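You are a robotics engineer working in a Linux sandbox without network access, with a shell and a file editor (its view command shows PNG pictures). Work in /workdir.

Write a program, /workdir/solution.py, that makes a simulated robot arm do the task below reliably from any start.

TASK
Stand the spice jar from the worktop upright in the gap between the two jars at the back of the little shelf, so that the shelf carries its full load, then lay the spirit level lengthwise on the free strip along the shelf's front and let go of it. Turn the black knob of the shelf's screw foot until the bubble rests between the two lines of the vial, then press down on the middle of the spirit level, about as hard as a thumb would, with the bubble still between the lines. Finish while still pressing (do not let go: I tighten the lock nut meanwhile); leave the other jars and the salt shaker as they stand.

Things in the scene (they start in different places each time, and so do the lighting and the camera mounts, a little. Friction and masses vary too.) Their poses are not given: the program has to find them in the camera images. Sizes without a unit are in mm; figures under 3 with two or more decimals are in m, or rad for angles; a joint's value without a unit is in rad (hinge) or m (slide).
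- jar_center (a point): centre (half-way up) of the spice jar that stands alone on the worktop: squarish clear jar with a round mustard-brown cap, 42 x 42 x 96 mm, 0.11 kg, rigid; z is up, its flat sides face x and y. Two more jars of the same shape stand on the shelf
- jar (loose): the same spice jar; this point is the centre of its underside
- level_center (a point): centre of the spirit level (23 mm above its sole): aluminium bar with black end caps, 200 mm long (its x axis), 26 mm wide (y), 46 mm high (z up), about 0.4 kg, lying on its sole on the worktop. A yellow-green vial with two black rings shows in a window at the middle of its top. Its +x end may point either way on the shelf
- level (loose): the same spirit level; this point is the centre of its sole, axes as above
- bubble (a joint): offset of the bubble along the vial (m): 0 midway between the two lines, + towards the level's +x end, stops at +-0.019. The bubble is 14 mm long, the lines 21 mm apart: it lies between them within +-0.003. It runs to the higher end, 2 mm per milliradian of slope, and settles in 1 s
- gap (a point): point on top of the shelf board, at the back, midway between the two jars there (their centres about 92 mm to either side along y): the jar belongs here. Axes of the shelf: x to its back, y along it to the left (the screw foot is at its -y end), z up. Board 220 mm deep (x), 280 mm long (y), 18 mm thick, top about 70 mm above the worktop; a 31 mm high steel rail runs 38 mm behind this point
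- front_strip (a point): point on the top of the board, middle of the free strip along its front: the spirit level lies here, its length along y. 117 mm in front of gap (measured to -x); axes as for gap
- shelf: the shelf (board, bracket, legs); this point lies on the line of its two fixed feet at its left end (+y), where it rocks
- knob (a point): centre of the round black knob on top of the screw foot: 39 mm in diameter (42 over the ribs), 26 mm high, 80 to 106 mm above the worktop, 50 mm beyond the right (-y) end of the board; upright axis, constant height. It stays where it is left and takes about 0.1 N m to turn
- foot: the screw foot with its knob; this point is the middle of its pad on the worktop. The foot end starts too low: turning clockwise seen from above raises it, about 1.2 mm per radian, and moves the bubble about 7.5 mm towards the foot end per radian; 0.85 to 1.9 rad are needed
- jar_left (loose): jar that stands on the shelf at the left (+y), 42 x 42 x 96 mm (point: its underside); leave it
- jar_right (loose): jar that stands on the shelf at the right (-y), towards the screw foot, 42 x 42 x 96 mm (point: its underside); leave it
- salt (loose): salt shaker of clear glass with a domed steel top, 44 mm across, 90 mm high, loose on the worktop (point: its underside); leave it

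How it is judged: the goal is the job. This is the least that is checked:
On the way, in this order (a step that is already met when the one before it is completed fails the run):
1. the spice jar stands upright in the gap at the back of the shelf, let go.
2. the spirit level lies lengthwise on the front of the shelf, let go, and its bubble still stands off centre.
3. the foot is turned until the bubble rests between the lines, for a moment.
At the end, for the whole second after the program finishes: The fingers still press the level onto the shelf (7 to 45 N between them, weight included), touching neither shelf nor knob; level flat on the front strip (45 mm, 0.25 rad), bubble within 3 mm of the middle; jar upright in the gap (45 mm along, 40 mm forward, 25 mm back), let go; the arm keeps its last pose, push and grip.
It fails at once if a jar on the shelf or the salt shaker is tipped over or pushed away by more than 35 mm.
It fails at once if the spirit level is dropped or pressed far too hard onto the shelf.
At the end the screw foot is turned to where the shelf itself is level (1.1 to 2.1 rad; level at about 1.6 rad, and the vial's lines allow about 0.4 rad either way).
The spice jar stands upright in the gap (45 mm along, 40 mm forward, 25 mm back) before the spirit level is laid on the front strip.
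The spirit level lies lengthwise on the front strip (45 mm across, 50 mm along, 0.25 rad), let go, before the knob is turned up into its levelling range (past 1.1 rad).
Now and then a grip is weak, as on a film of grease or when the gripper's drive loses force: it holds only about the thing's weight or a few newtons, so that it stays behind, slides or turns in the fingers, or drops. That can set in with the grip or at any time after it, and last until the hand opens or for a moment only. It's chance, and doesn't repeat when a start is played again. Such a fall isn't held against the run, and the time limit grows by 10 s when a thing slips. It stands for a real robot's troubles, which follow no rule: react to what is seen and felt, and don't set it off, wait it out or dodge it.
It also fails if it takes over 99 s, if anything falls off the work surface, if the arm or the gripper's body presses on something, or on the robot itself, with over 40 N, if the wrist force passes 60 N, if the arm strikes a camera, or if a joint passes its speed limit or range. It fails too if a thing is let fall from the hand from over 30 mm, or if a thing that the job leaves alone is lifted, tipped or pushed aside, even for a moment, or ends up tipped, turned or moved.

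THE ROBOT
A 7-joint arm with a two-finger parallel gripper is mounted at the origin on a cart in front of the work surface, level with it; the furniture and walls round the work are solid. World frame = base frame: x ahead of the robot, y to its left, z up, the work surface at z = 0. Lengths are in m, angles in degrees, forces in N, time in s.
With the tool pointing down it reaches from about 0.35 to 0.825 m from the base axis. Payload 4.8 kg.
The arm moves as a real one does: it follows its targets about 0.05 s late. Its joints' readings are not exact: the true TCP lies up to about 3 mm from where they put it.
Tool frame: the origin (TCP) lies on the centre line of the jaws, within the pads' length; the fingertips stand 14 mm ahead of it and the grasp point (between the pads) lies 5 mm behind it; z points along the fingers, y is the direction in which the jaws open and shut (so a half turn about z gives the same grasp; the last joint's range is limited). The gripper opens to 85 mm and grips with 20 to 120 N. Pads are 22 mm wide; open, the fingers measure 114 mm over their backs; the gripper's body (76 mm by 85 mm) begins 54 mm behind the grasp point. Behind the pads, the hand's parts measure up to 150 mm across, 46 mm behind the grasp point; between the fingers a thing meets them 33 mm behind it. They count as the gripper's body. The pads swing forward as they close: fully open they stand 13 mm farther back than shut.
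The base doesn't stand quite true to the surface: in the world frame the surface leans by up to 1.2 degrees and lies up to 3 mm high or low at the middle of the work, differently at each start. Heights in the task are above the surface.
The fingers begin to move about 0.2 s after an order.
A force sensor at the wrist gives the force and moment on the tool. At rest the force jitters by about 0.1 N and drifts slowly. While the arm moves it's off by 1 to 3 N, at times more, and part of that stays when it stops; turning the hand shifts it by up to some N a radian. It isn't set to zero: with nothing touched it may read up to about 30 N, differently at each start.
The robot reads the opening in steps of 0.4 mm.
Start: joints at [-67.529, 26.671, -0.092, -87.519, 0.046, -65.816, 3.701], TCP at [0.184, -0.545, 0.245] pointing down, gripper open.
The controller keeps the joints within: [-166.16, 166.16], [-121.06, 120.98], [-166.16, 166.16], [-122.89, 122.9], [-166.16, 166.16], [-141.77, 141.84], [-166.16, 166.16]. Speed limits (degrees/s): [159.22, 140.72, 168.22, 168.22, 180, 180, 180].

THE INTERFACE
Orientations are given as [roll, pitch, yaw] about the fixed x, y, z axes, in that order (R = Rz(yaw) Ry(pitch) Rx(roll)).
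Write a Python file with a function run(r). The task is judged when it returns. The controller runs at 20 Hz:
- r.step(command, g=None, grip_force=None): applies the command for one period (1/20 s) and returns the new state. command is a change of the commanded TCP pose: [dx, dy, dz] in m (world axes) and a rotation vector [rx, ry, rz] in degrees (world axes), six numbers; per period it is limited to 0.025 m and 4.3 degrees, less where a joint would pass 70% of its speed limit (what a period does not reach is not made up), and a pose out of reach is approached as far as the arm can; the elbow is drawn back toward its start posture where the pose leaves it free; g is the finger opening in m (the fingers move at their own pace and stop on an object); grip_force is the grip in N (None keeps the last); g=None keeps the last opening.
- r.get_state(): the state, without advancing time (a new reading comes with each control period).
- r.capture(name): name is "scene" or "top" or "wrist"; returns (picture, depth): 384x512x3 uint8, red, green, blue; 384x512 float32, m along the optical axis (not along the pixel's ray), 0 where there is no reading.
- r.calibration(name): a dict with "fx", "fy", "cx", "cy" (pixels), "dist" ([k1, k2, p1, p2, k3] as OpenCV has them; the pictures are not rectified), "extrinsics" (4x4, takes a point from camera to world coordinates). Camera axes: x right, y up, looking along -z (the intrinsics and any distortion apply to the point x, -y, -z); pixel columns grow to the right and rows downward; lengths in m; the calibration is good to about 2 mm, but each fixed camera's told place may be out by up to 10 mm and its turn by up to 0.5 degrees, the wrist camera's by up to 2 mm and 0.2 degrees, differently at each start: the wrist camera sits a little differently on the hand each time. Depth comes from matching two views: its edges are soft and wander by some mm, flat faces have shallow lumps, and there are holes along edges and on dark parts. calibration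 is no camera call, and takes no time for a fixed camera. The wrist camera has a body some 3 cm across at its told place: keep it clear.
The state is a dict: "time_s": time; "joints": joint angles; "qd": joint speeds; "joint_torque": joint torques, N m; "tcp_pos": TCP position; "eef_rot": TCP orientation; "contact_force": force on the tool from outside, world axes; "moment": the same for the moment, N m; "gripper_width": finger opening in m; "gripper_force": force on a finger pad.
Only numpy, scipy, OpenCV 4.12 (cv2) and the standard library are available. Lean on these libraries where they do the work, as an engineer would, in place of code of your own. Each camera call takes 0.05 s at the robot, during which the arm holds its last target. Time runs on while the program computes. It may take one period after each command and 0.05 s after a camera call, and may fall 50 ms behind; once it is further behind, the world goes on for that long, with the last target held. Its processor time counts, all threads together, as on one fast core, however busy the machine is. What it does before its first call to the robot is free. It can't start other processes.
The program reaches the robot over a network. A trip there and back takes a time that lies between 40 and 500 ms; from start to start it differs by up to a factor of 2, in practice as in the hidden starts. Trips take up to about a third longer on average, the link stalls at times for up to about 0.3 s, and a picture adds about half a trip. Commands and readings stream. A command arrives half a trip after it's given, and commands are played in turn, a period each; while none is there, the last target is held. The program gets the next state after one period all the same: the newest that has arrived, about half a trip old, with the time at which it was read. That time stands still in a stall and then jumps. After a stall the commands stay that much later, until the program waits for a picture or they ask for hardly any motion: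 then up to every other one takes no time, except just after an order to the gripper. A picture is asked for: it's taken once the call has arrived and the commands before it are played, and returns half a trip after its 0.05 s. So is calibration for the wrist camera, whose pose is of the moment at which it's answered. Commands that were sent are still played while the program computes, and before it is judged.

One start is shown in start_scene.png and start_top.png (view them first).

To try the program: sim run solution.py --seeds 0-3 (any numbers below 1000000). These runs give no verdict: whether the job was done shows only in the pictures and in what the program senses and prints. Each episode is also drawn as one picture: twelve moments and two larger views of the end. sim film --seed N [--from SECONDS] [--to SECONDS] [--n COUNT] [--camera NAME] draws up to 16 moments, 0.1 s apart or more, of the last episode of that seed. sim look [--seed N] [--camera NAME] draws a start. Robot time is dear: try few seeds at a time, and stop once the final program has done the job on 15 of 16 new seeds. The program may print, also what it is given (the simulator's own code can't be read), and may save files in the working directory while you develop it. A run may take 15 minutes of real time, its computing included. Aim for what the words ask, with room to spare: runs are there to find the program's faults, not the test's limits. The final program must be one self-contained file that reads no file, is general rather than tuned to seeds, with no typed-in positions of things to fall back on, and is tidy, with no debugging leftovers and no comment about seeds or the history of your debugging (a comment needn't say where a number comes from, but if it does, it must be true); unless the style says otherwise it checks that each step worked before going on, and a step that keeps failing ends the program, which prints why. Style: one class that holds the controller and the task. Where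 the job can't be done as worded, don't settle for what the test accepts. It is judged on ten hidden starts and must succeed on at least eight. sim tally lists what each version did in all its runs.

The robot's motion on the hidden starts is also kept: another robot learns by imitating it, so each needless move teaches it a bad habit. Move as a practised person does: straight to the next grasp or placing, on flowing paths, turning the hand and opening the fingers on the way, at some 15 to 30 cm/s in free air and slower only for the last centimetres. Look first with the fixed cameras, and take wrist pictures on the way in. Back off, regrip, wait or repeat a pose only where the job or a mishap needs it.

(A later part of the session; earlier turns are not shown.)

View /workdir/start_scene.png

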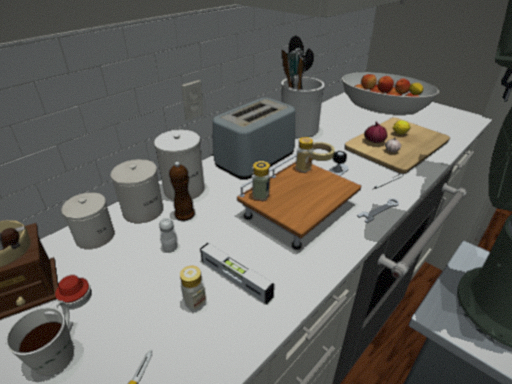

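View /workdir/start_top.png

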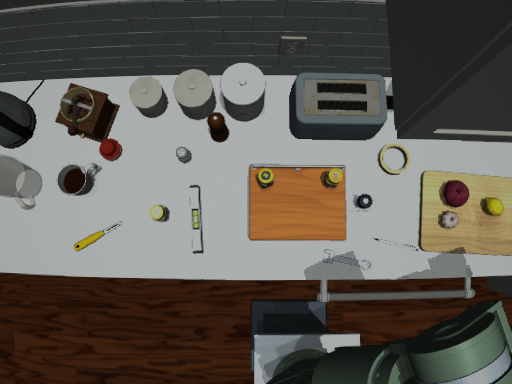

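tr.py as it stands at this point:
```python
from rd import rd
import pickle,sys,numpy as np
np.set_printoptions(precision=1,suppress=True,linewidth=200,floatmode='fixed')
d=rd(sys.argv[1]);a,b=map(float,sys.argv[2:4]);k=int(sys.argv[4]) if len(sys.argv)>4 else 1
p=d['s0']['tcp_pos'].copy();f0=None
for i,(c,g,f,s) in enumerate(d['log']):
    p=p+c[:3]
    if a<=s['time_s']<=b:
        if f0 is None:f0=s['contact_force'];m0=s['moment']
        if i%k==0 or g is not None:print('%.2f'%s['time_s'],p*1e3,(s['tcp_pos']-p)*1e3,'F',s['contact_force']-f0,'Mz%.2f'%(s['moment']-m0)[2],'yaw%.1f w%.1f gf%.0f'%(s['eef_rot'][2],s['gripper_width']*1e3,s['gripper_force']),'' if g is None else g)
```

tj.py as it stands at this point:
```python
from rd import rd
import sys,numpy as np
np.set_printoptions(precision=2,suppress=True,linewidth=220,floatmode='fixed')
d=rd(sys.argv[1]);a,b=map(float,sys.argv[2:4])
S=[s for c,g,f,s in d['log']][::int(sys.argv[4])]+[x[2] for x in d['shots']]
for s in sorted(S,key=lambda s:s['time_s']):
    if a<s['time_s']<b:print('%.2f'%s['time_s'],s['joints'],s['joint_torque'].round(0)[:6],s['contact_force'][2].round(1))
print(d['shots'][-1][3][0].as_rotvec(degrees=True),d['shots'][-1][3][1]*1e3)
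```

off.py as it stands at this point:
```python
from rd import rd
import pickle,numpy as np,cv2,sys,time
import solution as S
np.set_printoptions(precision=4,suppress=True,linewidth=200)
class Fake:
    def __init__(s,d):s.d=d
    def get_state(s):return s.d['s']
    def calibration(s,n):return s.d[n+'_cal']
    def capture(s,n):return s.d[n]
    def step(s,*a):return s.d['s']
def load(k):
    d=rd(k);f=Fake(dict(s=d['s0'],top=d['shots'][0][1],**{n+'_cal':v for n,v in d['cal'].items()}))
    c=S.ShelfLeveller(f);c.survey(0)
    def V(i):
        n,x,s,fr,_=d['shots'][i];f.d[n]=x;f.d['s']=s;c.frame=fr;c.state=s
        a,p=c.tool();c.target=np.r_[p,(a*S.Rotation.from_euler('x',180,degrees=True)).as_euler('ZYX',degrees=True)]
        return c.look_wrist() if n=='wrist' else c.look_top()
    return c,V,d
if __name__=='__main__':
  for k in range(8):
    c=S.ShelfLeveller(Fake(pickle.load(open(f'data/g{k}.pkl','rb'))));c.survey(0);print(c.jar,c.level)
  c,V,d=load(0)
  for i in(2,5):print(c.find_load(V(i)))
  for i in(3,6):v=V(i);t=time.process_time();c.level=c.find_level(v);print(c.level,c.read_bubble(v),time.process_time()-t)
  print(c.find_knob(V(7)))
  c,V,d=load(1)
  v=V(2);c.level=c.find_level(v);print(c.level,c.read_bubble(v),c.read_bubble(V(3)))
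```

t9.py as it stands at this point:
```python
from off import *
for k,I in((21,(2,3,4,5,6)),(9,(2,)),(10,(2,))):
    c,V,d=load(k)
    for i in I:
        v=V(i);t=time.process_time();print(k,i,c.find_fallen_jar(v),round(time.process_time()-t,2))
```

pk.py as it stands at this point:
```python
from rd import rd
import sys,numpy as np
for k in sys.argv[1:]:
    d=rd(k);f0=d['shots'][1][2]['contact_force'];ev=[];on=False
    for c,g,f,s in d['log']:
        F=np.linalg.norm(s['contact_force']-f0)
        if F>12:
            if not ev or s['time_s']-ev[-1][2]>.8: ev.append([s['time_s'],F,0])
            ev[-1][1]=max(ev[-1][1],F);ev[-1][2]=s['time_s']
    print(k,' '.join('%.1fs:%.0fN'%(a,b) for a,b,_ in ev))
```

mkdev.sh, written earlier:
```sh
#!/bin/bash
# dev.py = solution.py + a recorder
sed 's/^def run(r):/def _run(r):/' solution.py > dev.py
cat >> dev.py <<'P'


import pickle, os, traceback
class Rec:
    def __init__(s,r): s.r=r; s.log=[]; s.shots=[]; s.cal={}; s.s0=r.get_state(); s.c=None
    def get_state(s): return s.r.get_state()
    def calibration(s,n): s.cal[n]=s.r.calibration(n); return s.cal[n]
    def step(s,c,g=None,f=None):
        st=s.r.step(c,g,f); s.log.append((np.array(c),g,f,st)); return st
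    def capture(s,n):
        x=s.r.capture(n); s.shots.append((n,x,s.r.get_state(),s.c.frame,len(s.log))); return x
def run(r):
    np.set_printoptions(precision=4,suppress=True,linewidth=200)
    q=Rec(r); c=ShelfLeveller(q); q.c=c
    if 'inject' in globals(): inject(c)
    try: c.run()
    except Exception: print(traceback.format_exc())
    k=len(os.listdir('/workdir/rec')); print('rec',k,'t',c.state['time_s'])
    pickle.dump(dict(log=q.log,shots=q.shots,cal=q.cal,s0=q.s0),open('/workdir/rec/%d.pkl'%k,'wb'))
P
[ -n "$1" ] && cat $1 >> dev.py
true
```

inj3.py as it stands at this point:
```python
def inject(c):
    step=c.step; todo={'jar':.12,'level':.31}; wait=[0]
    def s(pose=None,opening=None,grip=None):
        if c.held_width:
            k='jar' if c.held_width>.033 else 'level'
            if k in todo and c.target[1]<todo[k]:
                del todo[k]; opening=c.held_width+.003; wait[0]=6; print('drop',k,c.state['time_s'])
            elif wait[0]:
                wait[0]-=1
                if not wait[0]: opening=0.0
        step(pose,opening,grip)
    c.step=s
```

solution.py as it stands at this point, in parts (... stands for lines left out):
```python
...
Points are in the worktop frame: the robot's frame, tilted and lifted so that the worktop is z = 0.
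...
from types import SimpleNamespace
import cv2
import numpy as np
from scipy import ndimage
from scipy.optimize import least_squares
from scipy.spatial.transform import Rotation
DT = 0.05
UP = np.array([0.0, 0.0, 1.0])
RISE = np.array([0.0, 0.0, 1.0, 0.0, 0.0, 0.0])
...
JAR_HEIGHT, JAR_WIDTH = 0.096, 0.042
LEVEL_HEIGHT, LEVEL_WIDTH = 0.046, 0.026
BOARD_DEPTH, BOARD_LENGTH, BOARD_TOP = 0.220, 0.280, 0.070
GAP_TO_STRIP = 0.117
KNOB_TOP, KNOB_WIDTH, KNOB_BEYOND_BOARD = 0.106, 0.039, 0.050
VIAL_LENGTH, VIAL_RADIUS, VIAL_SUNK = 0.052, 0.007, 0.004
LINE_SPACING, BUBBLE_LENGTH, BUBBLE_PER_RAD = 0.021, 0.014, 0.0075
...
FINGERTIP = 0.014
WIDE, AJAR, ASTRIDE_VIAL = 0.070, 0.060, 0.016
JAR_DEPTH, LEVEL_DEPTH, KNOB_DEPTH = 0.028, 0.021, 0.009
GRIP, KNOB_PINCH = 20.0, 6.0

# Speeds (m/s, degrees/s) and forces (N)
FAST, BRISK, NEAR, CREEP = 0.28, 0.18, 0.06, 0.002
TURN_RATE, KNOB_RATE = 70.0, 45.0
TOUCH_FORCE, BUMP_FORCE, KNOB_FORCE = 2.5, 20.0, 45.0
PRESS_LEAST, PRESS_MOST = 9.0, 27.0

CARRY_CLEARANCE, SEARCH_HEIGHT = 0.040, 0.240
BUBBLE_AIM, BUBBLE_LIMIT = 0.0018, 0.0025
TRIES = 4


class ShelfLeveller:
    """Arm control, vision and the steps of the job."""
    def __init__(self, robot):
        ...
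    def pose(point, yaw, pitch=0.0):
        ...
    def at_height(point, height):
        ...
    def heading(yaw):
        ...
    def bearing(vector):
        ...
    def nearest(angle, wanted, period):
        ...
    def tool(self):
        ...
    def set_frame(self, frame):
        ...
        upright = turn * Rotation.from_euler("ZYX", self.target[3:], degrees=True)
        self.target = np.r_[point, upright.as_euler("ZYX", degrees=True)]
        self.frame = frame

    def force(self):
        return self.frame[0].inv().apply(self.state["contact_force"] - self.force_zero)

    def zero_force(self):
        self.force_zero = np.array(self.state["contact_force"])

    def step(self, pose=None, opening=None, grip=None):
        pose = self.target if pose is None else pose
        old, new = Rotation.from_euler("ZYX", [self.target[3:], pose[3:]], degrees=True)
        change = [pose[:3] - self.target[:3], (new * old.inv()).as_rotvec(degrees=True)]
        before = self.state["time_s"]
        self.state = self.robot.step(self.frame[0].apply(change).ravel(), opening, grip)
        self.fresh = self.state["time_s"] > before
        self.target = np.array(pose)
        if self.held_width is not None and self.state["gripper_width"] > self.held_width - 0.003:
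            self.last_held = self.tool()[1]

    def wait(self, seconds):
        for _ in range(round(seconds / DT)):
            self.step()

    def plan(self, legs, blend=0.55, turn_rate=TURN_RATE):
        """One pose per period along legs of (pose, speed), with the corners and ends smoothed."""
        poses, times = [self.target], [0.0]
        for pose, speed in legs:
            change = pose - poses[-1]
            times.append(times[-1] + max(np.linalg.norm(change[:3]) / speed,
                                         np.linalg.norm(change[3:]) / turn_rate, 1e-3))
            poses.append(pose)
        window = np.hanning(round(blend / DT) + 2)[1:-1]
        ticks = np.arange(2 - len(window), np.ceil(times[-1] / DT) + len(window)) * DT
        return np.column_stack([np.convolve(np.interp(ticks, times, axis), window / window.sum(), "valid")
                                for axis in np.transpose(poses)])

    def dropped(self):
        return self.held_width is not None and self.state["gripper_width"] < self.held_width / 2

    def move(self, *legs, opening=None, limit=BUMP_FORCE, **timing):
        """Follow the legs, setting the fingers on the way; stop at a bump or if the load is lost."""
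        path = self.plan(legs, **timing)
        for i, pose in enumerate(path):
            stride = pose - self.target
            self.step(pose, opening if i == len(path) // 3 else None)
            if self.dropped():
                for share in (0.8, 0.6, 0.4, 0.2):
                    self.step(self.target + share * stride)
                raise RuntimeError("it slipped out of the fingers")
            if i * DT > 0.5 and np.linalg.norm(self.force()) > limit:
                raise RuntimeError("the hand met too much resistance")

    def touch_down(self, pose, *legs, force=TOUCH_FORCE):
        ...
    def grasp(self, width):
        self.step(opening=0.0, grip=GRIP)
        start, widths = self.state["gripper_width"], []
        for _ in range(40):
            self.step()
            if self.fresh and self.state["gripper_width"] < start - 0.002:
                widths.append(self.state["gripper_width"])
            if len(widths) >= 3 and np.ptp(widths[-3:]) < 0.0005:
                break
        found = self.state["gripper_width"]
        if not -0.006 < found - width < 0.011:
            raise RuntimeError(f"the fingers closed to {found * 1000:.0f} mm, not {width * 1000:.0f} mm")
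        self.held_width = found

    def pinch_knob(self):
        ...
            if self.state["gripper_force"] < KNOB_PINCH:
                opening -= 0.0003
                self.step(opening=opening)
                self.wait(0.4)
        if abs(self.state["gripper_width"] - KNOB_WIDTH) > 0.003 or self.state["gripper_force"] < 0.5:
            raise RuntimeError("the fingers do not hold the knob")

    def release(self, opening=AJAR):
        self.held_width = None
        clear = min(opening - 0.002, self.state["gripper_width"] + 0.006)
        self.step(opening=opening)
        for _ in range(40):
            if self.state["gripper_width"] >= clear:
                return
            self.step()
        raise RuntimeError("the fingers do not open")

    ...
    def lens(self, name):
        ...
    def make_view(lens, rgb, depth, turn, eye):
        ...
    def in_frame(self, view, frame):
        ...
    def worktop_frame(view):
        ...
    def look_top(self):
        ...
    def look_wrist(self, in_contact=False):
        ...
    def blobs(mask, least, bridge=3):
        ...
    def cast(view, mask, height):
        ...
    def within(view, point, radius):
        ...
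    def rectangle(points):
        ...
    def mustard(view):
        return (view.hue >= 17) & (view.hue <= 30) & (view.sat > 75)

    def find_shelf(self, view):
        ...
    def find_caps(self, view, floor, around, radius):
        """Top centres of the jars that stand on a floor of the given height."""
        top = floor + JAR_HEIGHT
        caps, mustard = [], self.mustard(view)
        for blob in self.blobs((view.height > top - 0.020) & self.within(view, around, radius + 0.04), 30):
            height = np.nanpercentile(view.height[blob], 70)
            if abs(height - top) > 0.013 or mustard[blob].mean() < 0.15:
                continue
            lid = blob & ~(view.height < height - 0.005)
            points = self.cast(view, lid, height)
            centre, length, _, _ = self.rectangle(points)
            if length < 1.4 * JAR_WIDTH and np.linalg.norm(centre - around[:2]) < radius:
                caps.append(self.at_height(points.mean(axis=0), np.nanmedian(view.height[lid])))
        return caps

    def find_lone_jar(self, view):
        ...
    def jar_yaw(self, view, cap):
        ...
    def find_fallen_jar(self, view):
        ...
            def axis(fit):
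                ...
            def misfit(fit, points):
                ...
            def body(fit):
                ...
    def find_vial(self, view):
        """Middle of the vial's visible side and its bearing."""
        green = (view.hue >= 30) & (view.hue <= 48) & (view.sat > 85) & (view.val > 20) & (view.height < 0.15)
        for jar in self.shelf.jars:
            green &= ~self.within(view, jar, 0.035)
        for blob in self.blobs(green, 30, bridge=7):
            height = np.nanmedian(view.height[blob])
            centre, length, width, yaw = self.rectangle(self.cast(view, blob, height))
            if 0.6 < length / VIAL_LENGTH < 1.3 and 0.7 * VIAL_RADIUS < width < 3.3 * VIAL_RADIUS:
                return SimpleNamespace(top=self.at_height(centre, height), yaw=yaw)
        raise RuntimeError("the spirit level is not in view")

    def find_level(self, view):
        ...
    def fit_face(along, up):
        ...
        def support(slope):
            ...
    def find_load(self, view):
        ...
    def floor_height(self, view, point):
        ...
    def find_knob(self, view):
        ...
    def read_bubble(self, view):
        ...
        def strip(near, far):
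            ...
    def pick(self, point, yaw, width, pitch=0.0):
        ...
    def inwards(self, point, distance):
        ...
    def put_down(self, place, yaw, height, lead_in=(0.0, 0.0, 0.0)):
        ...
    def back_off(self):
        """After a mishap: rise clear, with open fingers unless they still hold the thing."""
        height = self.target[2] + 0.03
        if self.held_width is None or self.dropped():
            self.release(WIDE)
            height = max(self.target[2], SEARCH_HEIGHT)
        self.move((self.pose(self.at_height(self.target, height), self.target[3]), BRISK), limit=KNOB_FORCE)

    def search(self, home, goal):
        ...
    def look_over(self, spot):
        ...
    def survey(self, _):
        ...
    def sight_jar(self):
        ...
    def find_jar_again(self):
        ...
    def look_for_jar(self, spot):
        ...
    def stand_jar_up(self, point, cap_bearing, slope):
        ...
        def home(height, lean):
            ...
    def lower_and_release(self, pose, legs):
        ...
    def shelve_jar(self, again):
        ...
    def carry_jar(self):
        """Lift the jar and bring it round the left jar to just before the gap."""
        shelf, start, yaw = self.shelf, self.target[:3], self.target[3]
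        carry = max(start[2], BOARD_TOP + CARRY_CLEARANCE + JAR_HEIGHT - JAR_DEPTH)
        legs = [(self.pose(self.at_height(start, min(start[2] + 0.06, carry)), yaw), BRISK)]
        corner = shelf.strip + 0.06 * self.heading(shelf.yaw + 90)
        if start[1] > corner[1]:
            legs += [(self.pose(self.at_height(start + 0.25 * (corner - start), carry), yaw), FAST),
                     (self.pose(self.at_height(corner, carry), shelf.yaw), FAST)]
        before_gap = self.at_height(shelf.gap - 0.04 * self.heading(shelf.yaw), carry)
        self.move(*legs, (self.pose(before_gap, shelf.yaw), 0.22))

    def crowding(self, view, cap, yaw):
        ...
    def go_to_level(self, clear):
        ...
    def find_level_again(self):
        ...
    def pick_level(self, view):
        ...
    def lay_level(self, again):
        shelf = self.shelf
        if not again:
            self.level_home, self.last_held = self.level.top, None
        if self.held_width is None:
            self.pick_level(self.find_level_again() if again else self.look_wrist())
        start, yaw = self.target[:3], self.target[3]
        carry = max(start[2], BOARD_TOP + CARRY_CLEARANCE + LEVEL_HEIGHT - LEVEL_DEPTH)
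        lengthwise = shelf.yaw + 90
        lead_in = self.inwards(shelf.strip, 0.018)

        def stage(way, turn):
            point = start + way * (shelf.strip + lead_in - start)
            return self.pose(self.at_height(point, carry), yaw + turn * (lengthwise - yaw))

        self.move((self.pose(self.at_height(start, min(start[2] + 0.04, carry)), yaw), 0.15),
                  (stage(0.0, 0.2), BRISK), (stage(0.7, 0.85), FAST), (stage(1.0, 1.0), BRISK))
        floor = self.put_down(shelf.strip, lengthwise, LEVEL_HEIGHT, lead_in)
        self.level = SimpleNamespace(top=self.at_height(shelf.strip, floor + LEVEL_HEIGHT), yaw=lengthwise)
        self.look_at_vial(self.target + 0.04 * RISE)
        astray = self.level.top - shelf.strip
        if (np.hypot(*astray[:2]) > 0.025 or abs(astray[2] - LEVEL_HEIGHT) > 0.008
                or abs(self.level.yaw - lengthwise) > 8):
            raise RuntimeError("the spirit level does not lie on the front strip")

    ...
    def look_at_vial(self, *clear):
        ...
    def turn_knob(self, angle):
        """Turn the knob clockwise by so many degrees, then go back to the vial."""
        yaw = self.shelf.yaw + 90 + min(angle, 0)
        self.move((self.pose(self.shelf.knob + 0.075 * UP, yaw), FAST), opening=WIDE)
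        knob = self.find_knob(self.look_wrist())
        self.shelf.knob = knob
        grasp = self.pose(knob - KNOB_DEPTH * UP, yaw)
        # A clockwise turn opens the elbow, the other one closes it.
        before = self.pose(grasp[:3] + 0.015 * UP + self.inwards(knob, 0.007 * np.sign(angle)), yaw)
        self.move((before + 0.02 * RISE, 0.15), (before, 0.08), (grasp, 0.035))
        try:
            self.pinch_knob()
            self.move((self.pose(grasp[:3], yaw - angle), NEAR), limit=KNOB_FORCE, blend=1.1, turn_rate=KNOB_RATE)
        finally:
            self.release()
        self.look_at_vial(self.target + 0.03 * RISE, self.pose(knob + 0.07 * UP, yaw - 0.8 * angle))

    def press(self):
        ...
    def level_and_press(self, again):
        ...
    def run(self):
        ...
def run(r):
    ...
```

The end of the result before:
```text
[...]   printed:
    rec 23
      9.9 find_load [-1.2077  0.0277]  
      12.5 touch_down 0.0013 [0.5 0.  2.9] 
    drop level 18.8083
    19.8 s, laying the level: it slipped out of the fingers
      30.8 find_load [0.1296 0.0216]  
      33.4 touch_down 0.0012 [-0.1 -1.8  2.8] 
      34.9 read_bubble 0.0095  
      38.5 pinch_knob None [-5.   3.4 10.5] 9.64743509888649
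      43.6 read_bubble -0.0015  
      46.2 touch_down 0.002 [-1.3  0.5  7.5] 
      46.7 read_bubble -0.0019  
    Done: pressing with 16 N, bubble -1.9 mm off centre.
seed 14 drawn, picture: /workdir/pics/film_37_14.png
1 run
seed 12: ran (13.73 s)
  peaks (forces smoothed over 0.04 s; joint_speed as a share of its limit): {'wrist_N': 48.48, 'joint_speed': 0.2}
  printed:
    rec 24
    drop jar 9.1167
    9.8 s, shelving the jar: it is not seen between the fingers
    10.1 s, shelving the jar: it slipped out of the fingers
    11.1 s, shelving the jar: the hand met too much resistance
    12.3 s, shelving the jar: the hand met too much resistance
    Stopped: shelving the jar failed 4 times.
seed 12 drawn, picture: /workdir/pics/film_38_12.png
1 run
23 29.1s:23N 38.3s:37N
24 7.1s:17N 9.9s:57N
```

```bash
cd /workdir; python3 tr.py 24 8.9 13 2; sim film --seed 12 --from 9 --to 11.2 --n 12; python3 tr.py 23 38 41.6 3
```

View /workdir/pics/film_38_12.png

```text
8.92 [471.5 151.2 179.9] [-7.5 39.4  9.0] F [0.0 0.0 0.0] Mz0.00 yaw-7.5 w40.7 gf20 
9.02 [484.5 133.8 180.1] [-16.1  33.6   9.9] F [3.0 1.5 0.4] Mz0.03 yaw-8.2 w40.7 gf20 
9.12 [498.8 118.1 180.4] [-22.9  28.8   9.3] F [ 1.2  0.0 -1.5] Mz0.02 yaw-8.5 w40.7 gf20 
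9.17 [505.3 111.1 180.5] [-22.5  27.3   9.4] F [ 2.8  0.2 -1.2] Mz0.03 yaw-8.6 w40.7 gf20 0.044070000000000005
9.22 [510.9 105.1 180.6] [-20.5  25.1   9.8] F [ 0.9  1.4 -0.5] Mz0.00 yaw-8.6 w40.7 gf20 
9.31 [518.6  97.0 180.8] [-13.7  18.7   9.8] F [ 2.4  1.7 -1.2] Mz0.02 yaw-8.8 w40.7 gf20 
9.42 [521.6  93.7 180.8] [-4.3  7.3  8.2] F [0.9 1.0 0.2] Mz0.01 yaw-9.0 w40.7 gf20 
9.47 [522.1  93.3 180.8] [-1.4  3.1  6.8] F [2.1 1.4 1.4] Mz0.02 yaw-9.1 w43.7 gf0 0.0
9.52 [522.2  93.1 180.8] [0.4 0.5 5.2] F [2.7 0.7 0.3] Mz0.01 yaw-9.2 w44.0 gf0 
9.61 [522.2  93.1 180.8] [ 0.8 -0.6  2.5] F [1.9 0.2 2.3] Mz0.02 yaw-9.1 w44.0 gf1 
9.93 [522.1  93.1 181.4] [0.6 0.2 1.7] F [-4.1  7.2 34.9] Mz-0.06 yaw-9.0 w15.9 gf18 
10.03 [522.1  93.1 182.1] [0.8 0.4 1.2] F [-4.8 17.2 55.1] Mz0.18 yaw-9.0 w1.5 gf27 
10.12 [522.1  93.2 182.4] [1.5 0.9 1.2] F [-2.0 11.8 33.8] Mz0.10 yaw-8.9 w0.0 gf17 
10.18 [522.1  93.2 182.4] [1.1 0.9 1.3] F [-2.4 11.7 33.8] Mz0.10 yaw-8.9 w0.0 gf17 0.07
10.22 [522.1  93.2 182.4] [0.9 0.8 1.2] F [-2.0 11.7 33.4] Mz0.11 yaw-8.9 w0.0 gf17 
10.32 [522.1  93.2 182.4] [0.8 0.8 1.2] F [-1.9 11.8 33.3] Mz0.11 yaw-8.9 w0.0 gf17 
10.43 [522.1  93.2 182.4] [0.8 0.8 1.2] F [-2.1 11.7 33.4] Mz0.10 yaw-8.9 w0.0 gf17 
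10.53 [522.1  93.2 182.4] [0.7 0.7 1.1] F [1.6 1.7 0.7] Mz0.02 yaw-8.9 w12.2 gf0 
10.62 [522.1  93.2 182.9] [0.7 0.7 0.5] F [1.7 1.8 0.5] Mz0.03 yaw-8.9 w27.0 gf0 
10.72 [522.1  93.2 186.5] [ 0.7  0.6 -3.1] F [1.6 1.5 0.6] Mz0.03 yaw-8.9 w42.2 gf0 
10.82 [522.0  93.2 195.5] [ -0.4   0.3 -12.0] F [2.4 1.9 0.7] Mz0.02 yaw-8.9 w57.0 gf0 
10.93 [521.8  93.3 209.7] [ -3.3  -0.4 -23.7] F [ 0.9  2.1 -0.1] Mz0.03 yaw-8.9 w69.6 gf0 
11.03 [521.6  93.4 224.9] [ -3.8  -0.3 -28.3] F [2.8 1.5 0.2] Mz0.03 yaw-8.9 w69.9 gf0 
11.12 [521.5  93.5 236.0] [ -2.1   1.1 -21.9] F [2.7 0.5 1.7] Mz0.03 yaw-9.0 w69.9 gf0 
11.18 [521.5  93.5 236.0] [ -1.4   1.8 -12.7] F [ 2.2  1.0 -0.5] Mz0.03 yaw-9.0 w69.9 gf0 0.07
11.22 [521.5  93.5 236.1] [-0.8  2.2 -5.7] F [1.9 1.2 1.0] Mz0.02 yaw-9.0 w69.9 gf0 
11.32 [521.5  93.5 236.9] [2.0 1.7 5.5] F [2.2 2.3 1.5] Mz0.02 yaw-9.0 w69.9 gf0 
11.43 [521.5  93.5 238.8] [2.3 1.1 3.7] F [1.2 1.8 0.8] Mz0.03 yaw-9.0 w69.9 gf0 
11.53 [521.4  93.5 241.0] [ 1.1  0.3 -0.1] F [1.7 1.6 1.1] Mz0.03 yaw-9.0 w69.9 gf0 
11.62 [521.4  93.5 242.5] [-0.7 -0.3 -2.5] F [1.9 1.6 0.8] Mz0.03 yaw-9.0 w69.9 gf0 
11.72 [521.4  93.5 242.8] [-1.8 -0.7 -2.6] F [1.1 2.1 1.0] Mz0.04 yaw-9.0 w69.9 gf0 
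11.82 [520.7  93.0 242.8] [-0.3 -0.1 -1.6] F [1.4 1.6 0.7] Mz0.03 yaw-9.0 w69.9 gf0 
11.92 [516.6  90.1 242.8] [ 4.4  2.9 -1.2] F [1.9 1.9 0.8] Mz0.03 yaw-9.0 w69.9 gf0 
12.02 [508.4  84.3 242.7] [12.8  8.2 -0.6] F [2.3 1.2 0.4] Mz0.02 yaw-8.5 w69.9 gf0 
12.12 [499.4  78.0 242.7] [17.9 11.0  0.9] F [3.7 3.1 2.1] Mz-0.01 yaw-6.5 w69.9 gf0 
12.22 [493.8  74.0 242.6] [14.0  8.5  0.9] F [-0.0  1.4 -0.2] Mz-0.02 yaw-3.8 w69.9 gf0 
12.32 [492.3  72.9 242.6] [5.9 3.4 2.3] F [1.6 1.0 0.5] Mz-0.04 yaw-1.4 w69.9 gf0 
picture: /workdir/pics/part_3_12.png
38.14 [ 536.4 -135.4  101.9] [-0.8  0.7 -0.8] F [0.2 0.2 0.1] Mz-0.00 yaw91.5 w68.5 gf0 
38.28 [ 536.4 -135.4  101.9] [-0.7  0.4 -0.8] F [-0.5 -0.2  0.0] Mz0.00 yaw91.6 w48.1 gf0 
38.44 [ 536.4 -135.4  101.9] [ 0.4  0.1 -0.6] F [-4.5  3.0  9.3] Mz0.04 yaw91.6 w38.5 gf10 
38.58 [ 536.4 -135.4  101.9] [ 0.5  0.0 -0.7] F [-6.4  4.3 12.0] Mz0.01 yaw91.6 w38.5 gf10 
38.74 [ 536.4 -135.4  101.9] [ 0.5 -0.0 -0.7] F [-8.6  4.9 14.6] Mz0.05 yaw91.6 w38.5 gf10 
38.88 [ 536.4 -135.4  101.9] [ 0.5 -0.0 -0.7] F [-8.6  4.1 13.7] Mz0.11 yaw91.2 w38.5 gf10 
39.04 [ 536.4 -135.4  101.9] [ 0.4 -0.1 -0.7] F [-8.1  4.9 10.4] Mz0.10 yaw89.9 w38.5 gf10 
39.19 [ 536.4 -135.4  101.9] [ 0.4 -1.4  0.4] F [ -8.3   5.1 -13.6] Mz0.05 yaw87.0 w38.5 gf9 
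39.33 [ 536.4 -135.4  101.9] [ 0.1 -2.9  1.6] F [-17.3   1.0 -16.5] Mz0.12 yaw82.5 w38.5 gf10 
39.49 [ 536.4 -135.4  101.9] [-0.5 -3.5  1.5] F [-18.1   1.9  -5.1] Mz0.14 yaw76.2 w38.5 gf10 
39.63 [ 536.4 -135.4  101.9] [-1.0 -3.5  1.4] F [-21.5   2.6   1.5] Mz0.15 yaw70.0 w38.5 gf11 
39.79 [ 536.4 -135.4  101.9] [-1.4 -3.1  1.3] F [-24.1   5.9   5.5] Mz0.15 yaw62.9 w38.5 gf12 
39.93 [ 536.4 -135.4  101.9] [-1.6 -2.5  1.2] F [-25.9  11.7   6.7] Mz0.14 yaw56.5 w38.5 gf13 
40.09 [ 536.4 -135.4  101.9] [-1.6 -1.7  1.1] F [-26.6  14.7   9.4] Mz0.14 yaw49.4 w38.5 gf15 
40.24 [ 536.4 -135.4  101.9] [-1.4 -1.0  1.1] F [-25.9  18.0  11.1] Mz0.11 yaw42.7 w38.5 gf15 
40.38 [ 536.4 -135.4  101.9] [-1.1 -0.4  1.1] F [-24.2  22.2  10.6] Mz0.11 yaw36.4 w38.5 gf16 
40.54 [ 536.4 -135.4  101.9] [-0.5  0.2  1.0] F [-22.0  26.0  13.2] Mz0.09 yaw29.9 w38.5 gf16 
40.69 [ 536.4 -135.4  101.9] [0.0 0.5 1.0] F [-18.4  26.7  13.7] Mz0.07 yaw25.0 w38.5 gf16 
40.84 [ 536.4 -135.4  101.9] [0.4 0.7 1.0] F [-17.0  27.3  11.9] Mz0.05 yaw21.7 w38.5 gf16 
40.99 [ 536.4 -135.4  101.9] [0.4 0.8 1.0] F [-15.8  27.3  12.8] Mz0.04 yaw19.8 w38.5 gf16 
41.13 [ 536.4 -135.4  101.9] [1.0 1.3 0.5] F [-12.7  16.8  19.0] Mz0.01 yaw19.2 w38.5 gf12 
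41.23 [ 536.4 -135.4  101.9] [ 1.6  1.5 -0.0] F [-14.0  14.5  14.2] Mz-0.00 yaw19.1 w38.5 gf12 0.06
41.29 [ 536.4 -135.4  101.9] [2.1 1.7 0.0] F [-13.9  16.2  11.4] Mz-0.01 yaw19.1 w38.5 gf12 
41.44 [ 536.4 -135.4  101.9] [3.5 2.1 0.4] F [-12.1  13.8 -12.2] Mz-0.04 yaw19.1 w38.5 gf10 
41.59 [ 536.4 -135.4  102.0] [ 5.8 -0.7  1.3] F [-0.3 -0.3  0.6] Mz-0.11 yaw19.2 w54.4 gf0
```

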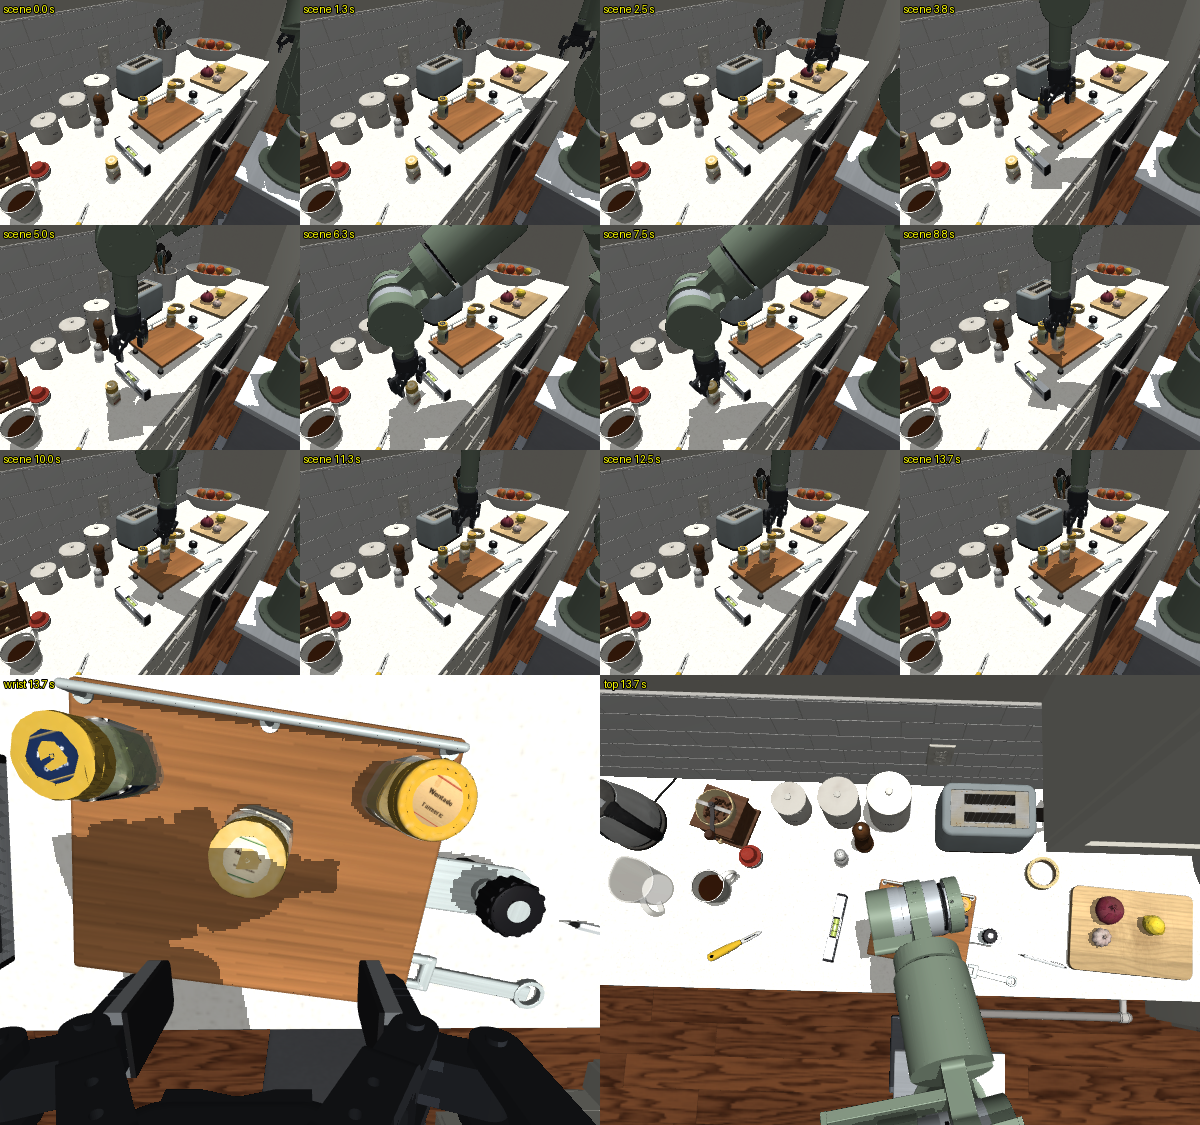

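```bash
cd /workdir; python3 tj.py 23 37.5 41.9 4| cut -c1-130; echo;  python3 tj.py 7 26.5 31.6 5| cut -c1-130; python3 tr.py 7 26.8 31.8 5; cat > t9.py <<'E'
from off import *
for k in (2,3,4,5,6,7,8,11,12,13,15,16,17,18,19,20):
    c,V,d=load(k);o=[]
    for i,p,h in((0,c.jar,.096),(1,c.jar,.096),(3,c.shelf.gap,.166)):
        v=V(i);m=c.within(v,p,.045)&(v.height>h-.02);H=(v.hue>=17)&(v.hue<=30)
        o+=['%.2f/%.2f'%((H&(v.sat>75))[m].mean(),((v.hue>=17)&(v.hue<=33)&(v.sat>55))[m].mean())]
    v=V(0);m=c.within(v,[.69,.335],.06)&(v.height>.07);o+=['salt',np.percentile(v.sat[m],85)]
    G=(v.hue>=30)&(v.hue<=48)&(v.sat>85);m=c.within(v,c.level.top,.03)&(v.sat>70)
    o+=['vial',(G&m).sum(),m.sum(),np.percentile(v.hue[m],[10,90]),np.percentile(v.sat[m],50)]
    m=c.within(v,c.shelf.strip,.05);o+=['wood',np.percentile(v.hue[m],[2,98]),np.percentile(v.sat[m],2),'caps',[np.round(x[2],3) for x in c.shelf.jars],round(c.jar[2],3)]
    print(k,*o)
E
python3 t9.py
```

```text
37.59 [  -7.62   34.43   -3.73  -98.80    2.86  -46.45 -104.33] [-20.00 -44.00   7.00  26.00   5.00   6.00] -2.9
37.79 [  -7.76   35.01   -3.56  -98.80    2.86  -46.15 -104.33] [-20.00 -69.00   6.00  46.00   1.00   6.00] -3.1
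37.98 [  -7.82   35.07   -3.48  -98.63    2.86  -46.10 -104.21] [-21.00 -77.00   7.00  42.00  -3.00   6.00] -2.6
38.19 [  -7.87   35.07   -3.40  -98.55    2.86  -46.09 -104.14] [-21.00 -93.00   7.00  43.00 -10.00   6.00] -3.0
38.39 [  -7.91   35.07   -3.32  -98.52    2.67  -46.00 -104.09] [ -22.00 -108.00    5.00   39.00   -9.00    3.00] 6.3
38.58 [  -7.95   35.07   -3.27  -98.52    2.62  -46.00 -104.06] [ -22.00 -110.00    7.00   38.00   -9.00    4.00] 8.9
38.79 [  -7.98   35.07   -3.23  -98.52    2.59  -46.00 -103.91] [ -20.00 -110.00    6.00   38.00   -9.00    4.00] 11.0
38.99 [  -7.98   35.07   -3.23  -98.52    2.59  -46.01 -102.90] [  8.00 -95.00 -19.00  46.00  -3.00   3.00] 10.3
39.19 [ -7.72  35.08  -3.72 -98.42   2.86 -46.00 -99.75] [ 27.00 -52.00 -30.00  56.00   6.00   1.00] -16.6
39.38 [ -6.86  35.31  -5.14 -98.06   3.89 -46.06 -94.39] [ 29.00 -47.00 -22.00  61.00   7.00  -1.00] -15.3
39.59 [ -5.63  35.91  -6.95 -97.42   5.37 -46.36 -86.79] [ 26.00 -54.00 -21.00  59.00   7.00   1.00] -3.4
39.79 [ -4.45  36.47  -8.65 -96.84   6.83 -46.64 -78.96] [ 24.00 -52.00 -22.00  60.00   7.00   3.00] 2.5
39.98 [ -3.41  36.99 -10.13 -96.32   8.18 -46.89 -71.36] [ 21.00 -51.00 -25.00  61.00   6.00   4.00] 5.8
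40.18 [ -2.40  37.50 -11.57 -95.81   9.52 -47.14 -63.36] [ 18.00 -50.00 -29.00  60.00   4.00   4.00] 6.8
40.38 [ -1.48  37.99 -12.88 -95.33  10.77 -47.35 -55.36] [ 14.00 -51.00 -32.00  58.00   3.00   4.00] 7.5
40.59 [ -0.72  38.42 -13.96 -94.91  11.79 -47.52 -47.78] [  9.00 -55.00 -32.00  55.00   2.00   4.00] 10.8
40.78 [ -0.42  38.59 -14.37 -94.73  12.19 -47.56 -42.69] [  6.00 -57.00 -33.00  53.00   1.00   3.00] 9.7
40.99 [ -0.41  38.60 -14.37 -94.72  12.20 -47.56 -39.73] [-26.00 -83.00  -2.00  43.00  -8.00   5.00] 9.7
41.18 [ -0.65  38.59 -13.89 -94.71  11.80 -47.54 -38.65] [ -30.00 -121.00    2.00   26.00  -12.00    8.00] 10.5
41.38 [ -1.17  38.40 -13.05 -94.72  11.13 -47.55 -38.08] [ -28.00 -122.00   -2.00    7.00  -13.00   11.00] -9.8
41.59 [ -1.71  38.13 -12.35 -94.83  10.27 -47.16 -37.54] [ -21.00 -125.00    6.00   -8.00   -8.00    6.00] -2.5
41.79 [ -2.19  37.68 -11.69 -95.42   9.62 -47.16 -37.05] [ -19.00 -135.00    3.00    3.00   -9.00    4.00] -3.4
[-0.23 -0.50  0.00] [ 0.01 -0.01 -3.00]

26.55 [  -8.68   31.74   -5.15 -104.99    5.23  -42.59 -103.96] [-21.00 -45.00   6.00  -1.00   7.00   6.00] 0.4
26.79 [  -8.78   32.17   -5.01 -105.17    5.24  -41.94 -103.98] [-21.00 -54.00   6.00  -2.00   6.00   6.00] -0.1
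27.05 [  -8.83   32.21   -4.94 -105.19    5.24  -41.90 -103.98] [-22.00 -52.00   7.00  -3.00   3.00   6.00] 0.4
27.30 [  -8.89   32.21   -4.87 -105.22    5.24  -41.89 -103.98] [-22.00 -55.00   7.00  -3.00  -1.00   6.00] 6.6
27.55 [  -8.93   32.20   -4.83 -105.22    5.24  -41.89 -103.94] [-21.00 -57.00   8.00  -5.00  -2.00   6.00] 11.2
27.79 [  -8.94   32.20   -4.82 -105.22    5.24  -41.89 -103.30] [ -2.00 -47.00  -8.00   0.00   1.00   5.00] 12.0
28.05 [  -8.61   32.30   -5.35 -105.19    5.76  -41.75  -99.75] [ 24.00 -22.00 -31.00  27.00   7.00  -1.00] 18.1
28.30 [  -7.29   32.87   -7.20 -104.68    7.28  -41.70  -92.46] [ 22.00 -28.00 -29.00  30.00   7.00  -8.00] 15.7
28.54 [  -5.74   33.64   -9.37 -103.97    9.10  -41.87  -83.39] [ 20.00 -34.00 -27.00  30.00   7.00 -10.00] 15.3
28.80 [  -4.22   34.41  -11.52 -103.22   10.99  -42.21  -73.31] [ 20.00 -35.00 -28.00  30.00   7.00 -10.00] 15.0
29.04 [  -2.94   35.09  -13.36 -102.59   12.63  -42.52  -63.76] [ 20.00 -36.00 -28.00  31.00   7.00 -10.00] 10.7
29.30 [  -1.72   35.80  -15.16 -101.99   14.26  -42.87  -53.44] [ 20.00 -38.00 -28.00  32.00   7.00 -10.00] 11.8
29.54 [  -0.68   36.42  -16.71 -101.49   15.67  -43.21  -43.69] [ 20.00 -39.00 -28.00  33.00   7.00  -9.00] 10.0
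29.80 [   0.32   37.04  -18.22 -101.01   17.08  -43.59  -33.16] [ 20.00 -40.00 -29.00  35.00   6.00  -8.00] 10.1
30.04 [   1.13   37.57  -19.43 -100.62   18.24  -43.92  -23.54] [ 16.00 -43.00 -28.00  35.00   5.00  -7.00] 14.7
30.29 [   1.55   37.85  -20.02 -100.41   18.80  -44.10  -15.62] [ 12.00 -48.00 -27.00  34.00   5.00  -6.00] 17.2
30.55 [   1.52   37.85  -19.91 -100.42   18.75  -44.10  -11.30] [-29.00 -97.00  12.00  18.00  -9.00  -2.00] 14.7
30.80 [   0.81   37.64  -18.81 -100.49   17.60  -44.11   -9.78] [ -19.00 -120.00    9.00   -1.00   -7.00    5.00] 12.2
31.05 [  -0.01   37.12  -17.58 -100.89   16.48  -43.90   -8.88] [ -18.00 -114.00    8.00   -1.00   -7.00    6.00] 0.5
31.30 [  -0.68   36.46  -16.40 -101.23   15.26  -43.68   -7.99] [ -22.00 -124.00    2.00   -3.00   -9.00    5.00] 0.2
31.54 [  -1.14   34.87  -15.72 -101.34   13.66  -44.87   -7.36] [ -25.00 -195.00    7.00   20.00  -11.00   -7.00] -0.4
[ 0.52 -1.05  0.00] [  0.11   0.06 -10.76]
26.84 [ 492.1 -142.1   95.2] [ 0.3 -0.4  1.0] F [0.0 0.0 0.0] Mz0.00 yaw87.1 w59.9 gf0 0.0384
27.05 [ 492.1 -142.1   95.2] [ 0.2 -0.1  0.8] F [ 0.2 -0.1  0.1] Mz-0.01 yaw87.1 w59.9 gf0 
27.30 [ 492.1 -142.1   95.2] [0.2 0.1 0.6] F [-0.7 -0.2  6.3] Mz-0.01 yaw87.1 w38.5 gf9 
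27.55 [ 492.1 -142.1   95.2] [0.3 0.1 0.5] F [-2.9  0.0 11.0] Mz0.05 yaw87.1 w38.5 gf9 
27.79 [ 492.1 -142.1   95.2] [0.3 0.0 0.5] F [-2.7 -0.2 11.8] Mz0.08 yaw86.4 w38.5 gf9 
28.05 [ 492.1 -142.1   95.2] [-0.2 -0.2  0.2] F [21.1  3.3 17.8] Mz0.09 yaw82.4 w38.5 gf11 
28.30 [ 492.1 -142.1   95.2] [-0.1 -0.7 -0.2] F [14.5  3.2 15.4] Mz0.11 yaw73.8 w38.5 gf10 
28.54 [ 492.1 -142.1   95.2] [-0.1 -1.2 -0.8] F [13.6  3.0 15.0] Mz0.10 yaw63.2 w38.5 gf10 
28.80 [ 492.1 -142.1   95.2] [-0.2 -1.3 -0.9] F [13.4  2.6 14.8] Mz0.09 yaw51.5 w38.5 gf10 
29.04 [ 492.1 -142.1   95.2] [-0.4 -1.4 -1.0] F [13.8  1.4 10.4] Mz0.09 yaw40.6 w38.5 gf10 
29.30 [ 492.1 -142.1   95.2] [-0.8 -1.5 -1.2] F [12.5  1.5 11.5] Mz0.10 yaw29.0 w38.5 gf10 
29.54 [ 492.1 -142.1   95.2] [-1.4 -1.5 -1.4] F [9.8 1.9 9.8] Mz0.11 yaw18.1 w38.5 gf10 
29.80 [ 492.1 -142.1   95.2] [-2.1 -1.3 -1.6] F [8.3 4.3 9.9] Mz0.14 yaw6.4 w38.5 gf10 
30.04 [ 492.1 -142.1   95.2] [-2.6 -0.9 -1.8] F [ 7.0  7.6 14.5] Mz0.18 yaw-4.1 w38.5 gf11 
30.29 [ 492.1 -142.1   95.2] [-2.7 -0.5 -2.1] F [ 4.0  9.1 17.0] Mz0.20 yaw-12.4 w38.5 gf11 
30.55 [ 492.1 -142.1   95.2] [-2.6  0.0 -2.4] F [-1.9 -5.3 14.5] Mz0.07 yaw-16.7 w38.5 gf11 
30.80 [ 492.1 -142.1   95.2] [-2.0 -0.1 -3.2] F [-11.6  -2.8  12.0] Mz0.01 yaw-17.2 w38.5 gf11 0.06
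31.05 [ 492.1 -142.1   95.2] [-2.1  0.0 -3.0] F [0.2 0.5 0.3] Mz0.06 yaw-17.2 w40.0 gf0 
31.30 [ 492.0 -142.1   99.3] [-0.5  0.5 -5.3] F [ 0.6  0.8 -0.0] Mz0.05 yaw-17.0 w59.9 gf0 
31.54 [ 491.4 -142.4  130.3] [ -1.4  -0.3 -23.7] F [ 0.4  1.0 -0.6] Mz0.04 yaw-16.4 w59.9 gf0 
31.79 [ 489.0 -137.6  165.3] [ -2.9  -4.2 -18.8] F [-0.8  0.1 -0.7] Mz0.06 yaw-6.8 w59.9 gf0 
2 0.69/0.92 0.45/0.53 0.68/0.83 salt 16.0 vial 78 83 [35. 37.] 132.0 wood [14. 14.] 180.0 caps [np.float64(0.164), np.float64(0.161)] 0.097
3 0.85/1.00 0.46/0.58 0.80/0.98 salt 31.0 vial 96 101 [35. 37.] 153.0 wood [12. 13.] 187.0 caps [np.float64(0.165), np.float64(0.16)] 0.092
4 0.70/0.97 0.46/0.50 0.73/0.93 salt 13.0 vial 79 86 [37. 38.] 140.5 wood [13.   13.22] 176.0 caps [np.float64(0.161), np.float64(0.16)] 0.093
5 0.45/0.67 0.45/0.56 0.34/0.63 salt 25.65 vial 83 88 [33. 36.] 131.5 wood [13. 14.] 185.0 caps [np.float64(0.161), np.float64(0.167)] 0.092
6 0.36/0.66 0.44/0.46 0.37/0.68 salt 13.0 vial 80 86 [34. 37.] 144.0 wood [13. 14.] 175.0 caps [np.float64(0.166), np.float64(0.165)] 0.092
7 0.73/0.91 0.45/0.57 0.57/0.79 salt 7.0 vial 87 93 [36.2 38. ] 133.0 wood [13. 14.] 174.0 caps [np.float64(0.161), np.float64(0.162)] 0.095
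8 0.50/0.61 0.43/0.45 0.54/0.62 salt 4.0 vial 78 83 [33. 38.] 113.0 wood [13. 14.] 161.0 caps [np.float64(0.166), np.float64(0.162)] 0.095
11 0.57/0.67 0.43/0.51 0.56/0.61 salt 11.0 vial 88 94 [35. 38.] 139.5 wood [13. 14.] 181.0 caps [np.float64(0.164), np.float64(0.16)] 0.096
12 0.67/0.73 0.44/0.46 0.62/0.67 salt 14.0 vial 87 91 [34. 37.] 132.0 wood [14. 14.] 183.0 caps [np.float64(0.165), np.float64(0.161)] 0.09
13 0.53/0.70 0.44/0.48 0.58/0.70 salt 38.0 vial 83 84 [33. 35.] 139.5 wood [13. 14.] 187.0 caps [np.float64(0.164), np.float64(0.163)] 0.099
15 0.68/0.87 0.44/0.56 0.73/0.91 salt 10.0 vial 84 86 [36. 37.] 151.0 wood [13. 14.] 179.0 caps [np.float64(0.163), np.float64(0.164)] 0.094
16 0.66/1.00 0.47/0.57 0.74/0.96 salt 19.0 vial 76 82 [35. 36.] 122.0 wood [12. 13.] 165.0 caps [np.float64(0.162), np.float64(0.164)] 0.097
17 0.68/0.86 0.44/0.49 0.62/0.85 salt 11.0 vial 67 84 [37.  39.7] 121.0 wood [13. 14.] 165.0 caps [np.float64(0.159), np.float64(0.163)] 0.095
18 0.57/0.70 0.42/0.45 0.61/0.69 salt 9.0 vial 75 80 [35. 38.] 131.0 wood [13. 14.] 177.0 caps [np.float64(0.16), np.float64(0.162)] 0.096
19 0.75/1.00 0.45/0.56 0.68/0.91 salt 16.0 vial 82 86 [35. 37.] 147.0 wood [12. 14.] 176.0 caps [np.float64(0.161), np.float64(0.165)] 0.093
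20 0.17/0.52 0.42/0.51 0.54/0.67 salt 12.0 vial 77 85 [32.4 37. ] 111.0 wood [13. 14.] 164.0 caps [np.float64(0.161), np.float64(0.161)] 0.096
```

```bash
cd /workdir; python3 - <<'E'
exec(open('ed.py').read())
rep("(view.hue >= 17) & (view.hue <= 30) & (view.sat > 75)","(view.hue >= 17) & (view.hue <= 31) & (view.sat > 55)")
rep("mustard[blob].mean() < 0.15","mustard[blob].mean() < 0.18")
rep("(view.hue >= 30) & (view.hue <= 48) & (view.sat > 85)","(view.hue >= 30) & (view.hue <= 48) & (view.sat > 80)")
rep("CARRY_CLEARANCE, SEARCH_HEIGHT = 0.040, 0.240","# Carried this far above its seat's top, a thing that drops there stays clear of the closing fingertips\nCARRY_ABOVE = FINGERTIP + 0.008\nSEARCH_HEIGHT = 0.240")
rep("BOARD_TOP + CARRY_CLEARANCE + JAR_HEIGHT - JAR_DEPTH","BOARD_TOP + JAR_HEIGHT + CARRY_ABOVE")
rep("BOARD_TOP + CARRY_CLEARANCE + LEVEL_HEIGHT - LEVEL_DEPTH","BOARD_TOP + LEVEL_HEIGHT + CARRY_ABOVE")
rep('< self.held_width / 2','< self.held_width - 0.008')
rep('self.held_width = found','self.held_width = width')
rep('self.state["gripper_width"] > self.held_width - 0.003','not self.dropped()')
rep('''    def zero_force(self):
        self.force_zero''','''    def zero_force(self):
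        """Take the present reading as no force, unless it is too far off to be the sensor's drift."""
        if np.linalg.norm(self.force()) < MOST_DRIFT:
            self.force_zero''')
rep("PRESS_LEAST, PRESS_MOST = 9.0, 27.0","PRESS_LEAST, PRESS_MOST, MOST_DRIFT = 9.0, 27.0, 12.0\nKNOB_YIELD = 0.00022  # m/s per N of sideways force while turning")
rep('''limit=KNOB_FORCE)

''','''limit=np.inf)
        self.force_zero = np.array(self.state["contact_force"])

''')
rep('''    def release(self''','''    def twist(self, angle):
        """Turn the pinched knob clockwise, yielding sideways so that the hand follows its axis."""
        goal = self.pose(self.target[:3], self.target[3] - angle)
        shift = np.zeros(6)
        for pose in self.plan([(goal, NEAR)], blend=1.1, turn_rate=KNOB_RATE):
            shift[:2] += KNOB_YIELD * DT * self.fresh * self.force()[:2]
            self.step(pose + shift)
            if np.linalg.norm(self.force()) > KNOB_FORCE:
                raise RuntimeError("the knob resists too much")

    def release(self''')
rep("self.move((self.pose(grasp[:3], yaw - angle), NEAR), limit=KNOB_FORCE, blend=1.1, turn_rate=KNOB_RATE)","self.twist(angle)")
rep("limit=BUMP_FORCE, **timing):","limit=BUMP_FORCE, blend=0.55):");rep("self.plan(legs, **timing)","self.plan(legs, blend)");rep("def plan(self, legs, blend=0.55,","def plan(self, legs, blend,")
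save()
E
sed -i "s/todo={'jar':.12,'level':.31}/todo={'jar':.125,'level':.315}/" inj3.py;  ./mkdev.sh inj3.py; sim run dev.py --seeds 12-12; ./mkdev.sh;  sim run dev.py --seeds 14-14; python3 pk.py 25 26
```

```text
seed 12: stopped at 13.45 s: the force at the wrist passed 60 N (13.45 s)
  peaks (forces smoothed over 0.04 s; joint_speed as a share of its limit): {'wrist_N': 68.4, 'joint_speed': 0.42}
  printed:
    rec 25
    drop jar 9.1167
    9.8 s, shelving the jar: it is not seen between the fingers
      12.1 find_fallen_jar (array([ 0.516 , -0.0077,  0.0884]), 250.97813747071132, 0.0)  
seed 12 drawn, picture: /workdir/pics/film_39_12.png
1 run
seed 14: ran (36.8 s)
  peaks (forces smoothed over 0.04 s; joint_speed as a share of its limit): {'wrist_N': 17.71, 'joint_speed': 0.5}
  printed:
    rec 26
      9.9 find_load [-1.2025  0.0277]  
      12.6 touch_down 0.0013 [0.2 0.7 5.6] 
      20.4 find_load [-0.0606  0.0201]  
      22.3 touch_down 0.0023 [-0.8  0.3  3.9] 
      23.8 read_bubble 0.0094  
      27.4 pinch_knob None [-3.2  0.9  7. ] 9.554116576910019
      32.5 read_bubble 0.0013  
      35.0 touch_down 0.0021 [-1.9  0.1  5.8] 
      35.5 read_bubble 0.0004  
    Done: pressing with 15 N, bubble +0.4 mm off centre.
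seed 14 drawn, picture: /workdir/pics/film_40_14.png
1 run
25 7.1s:17N
26 28.0s:18N 30.0s:18N
```

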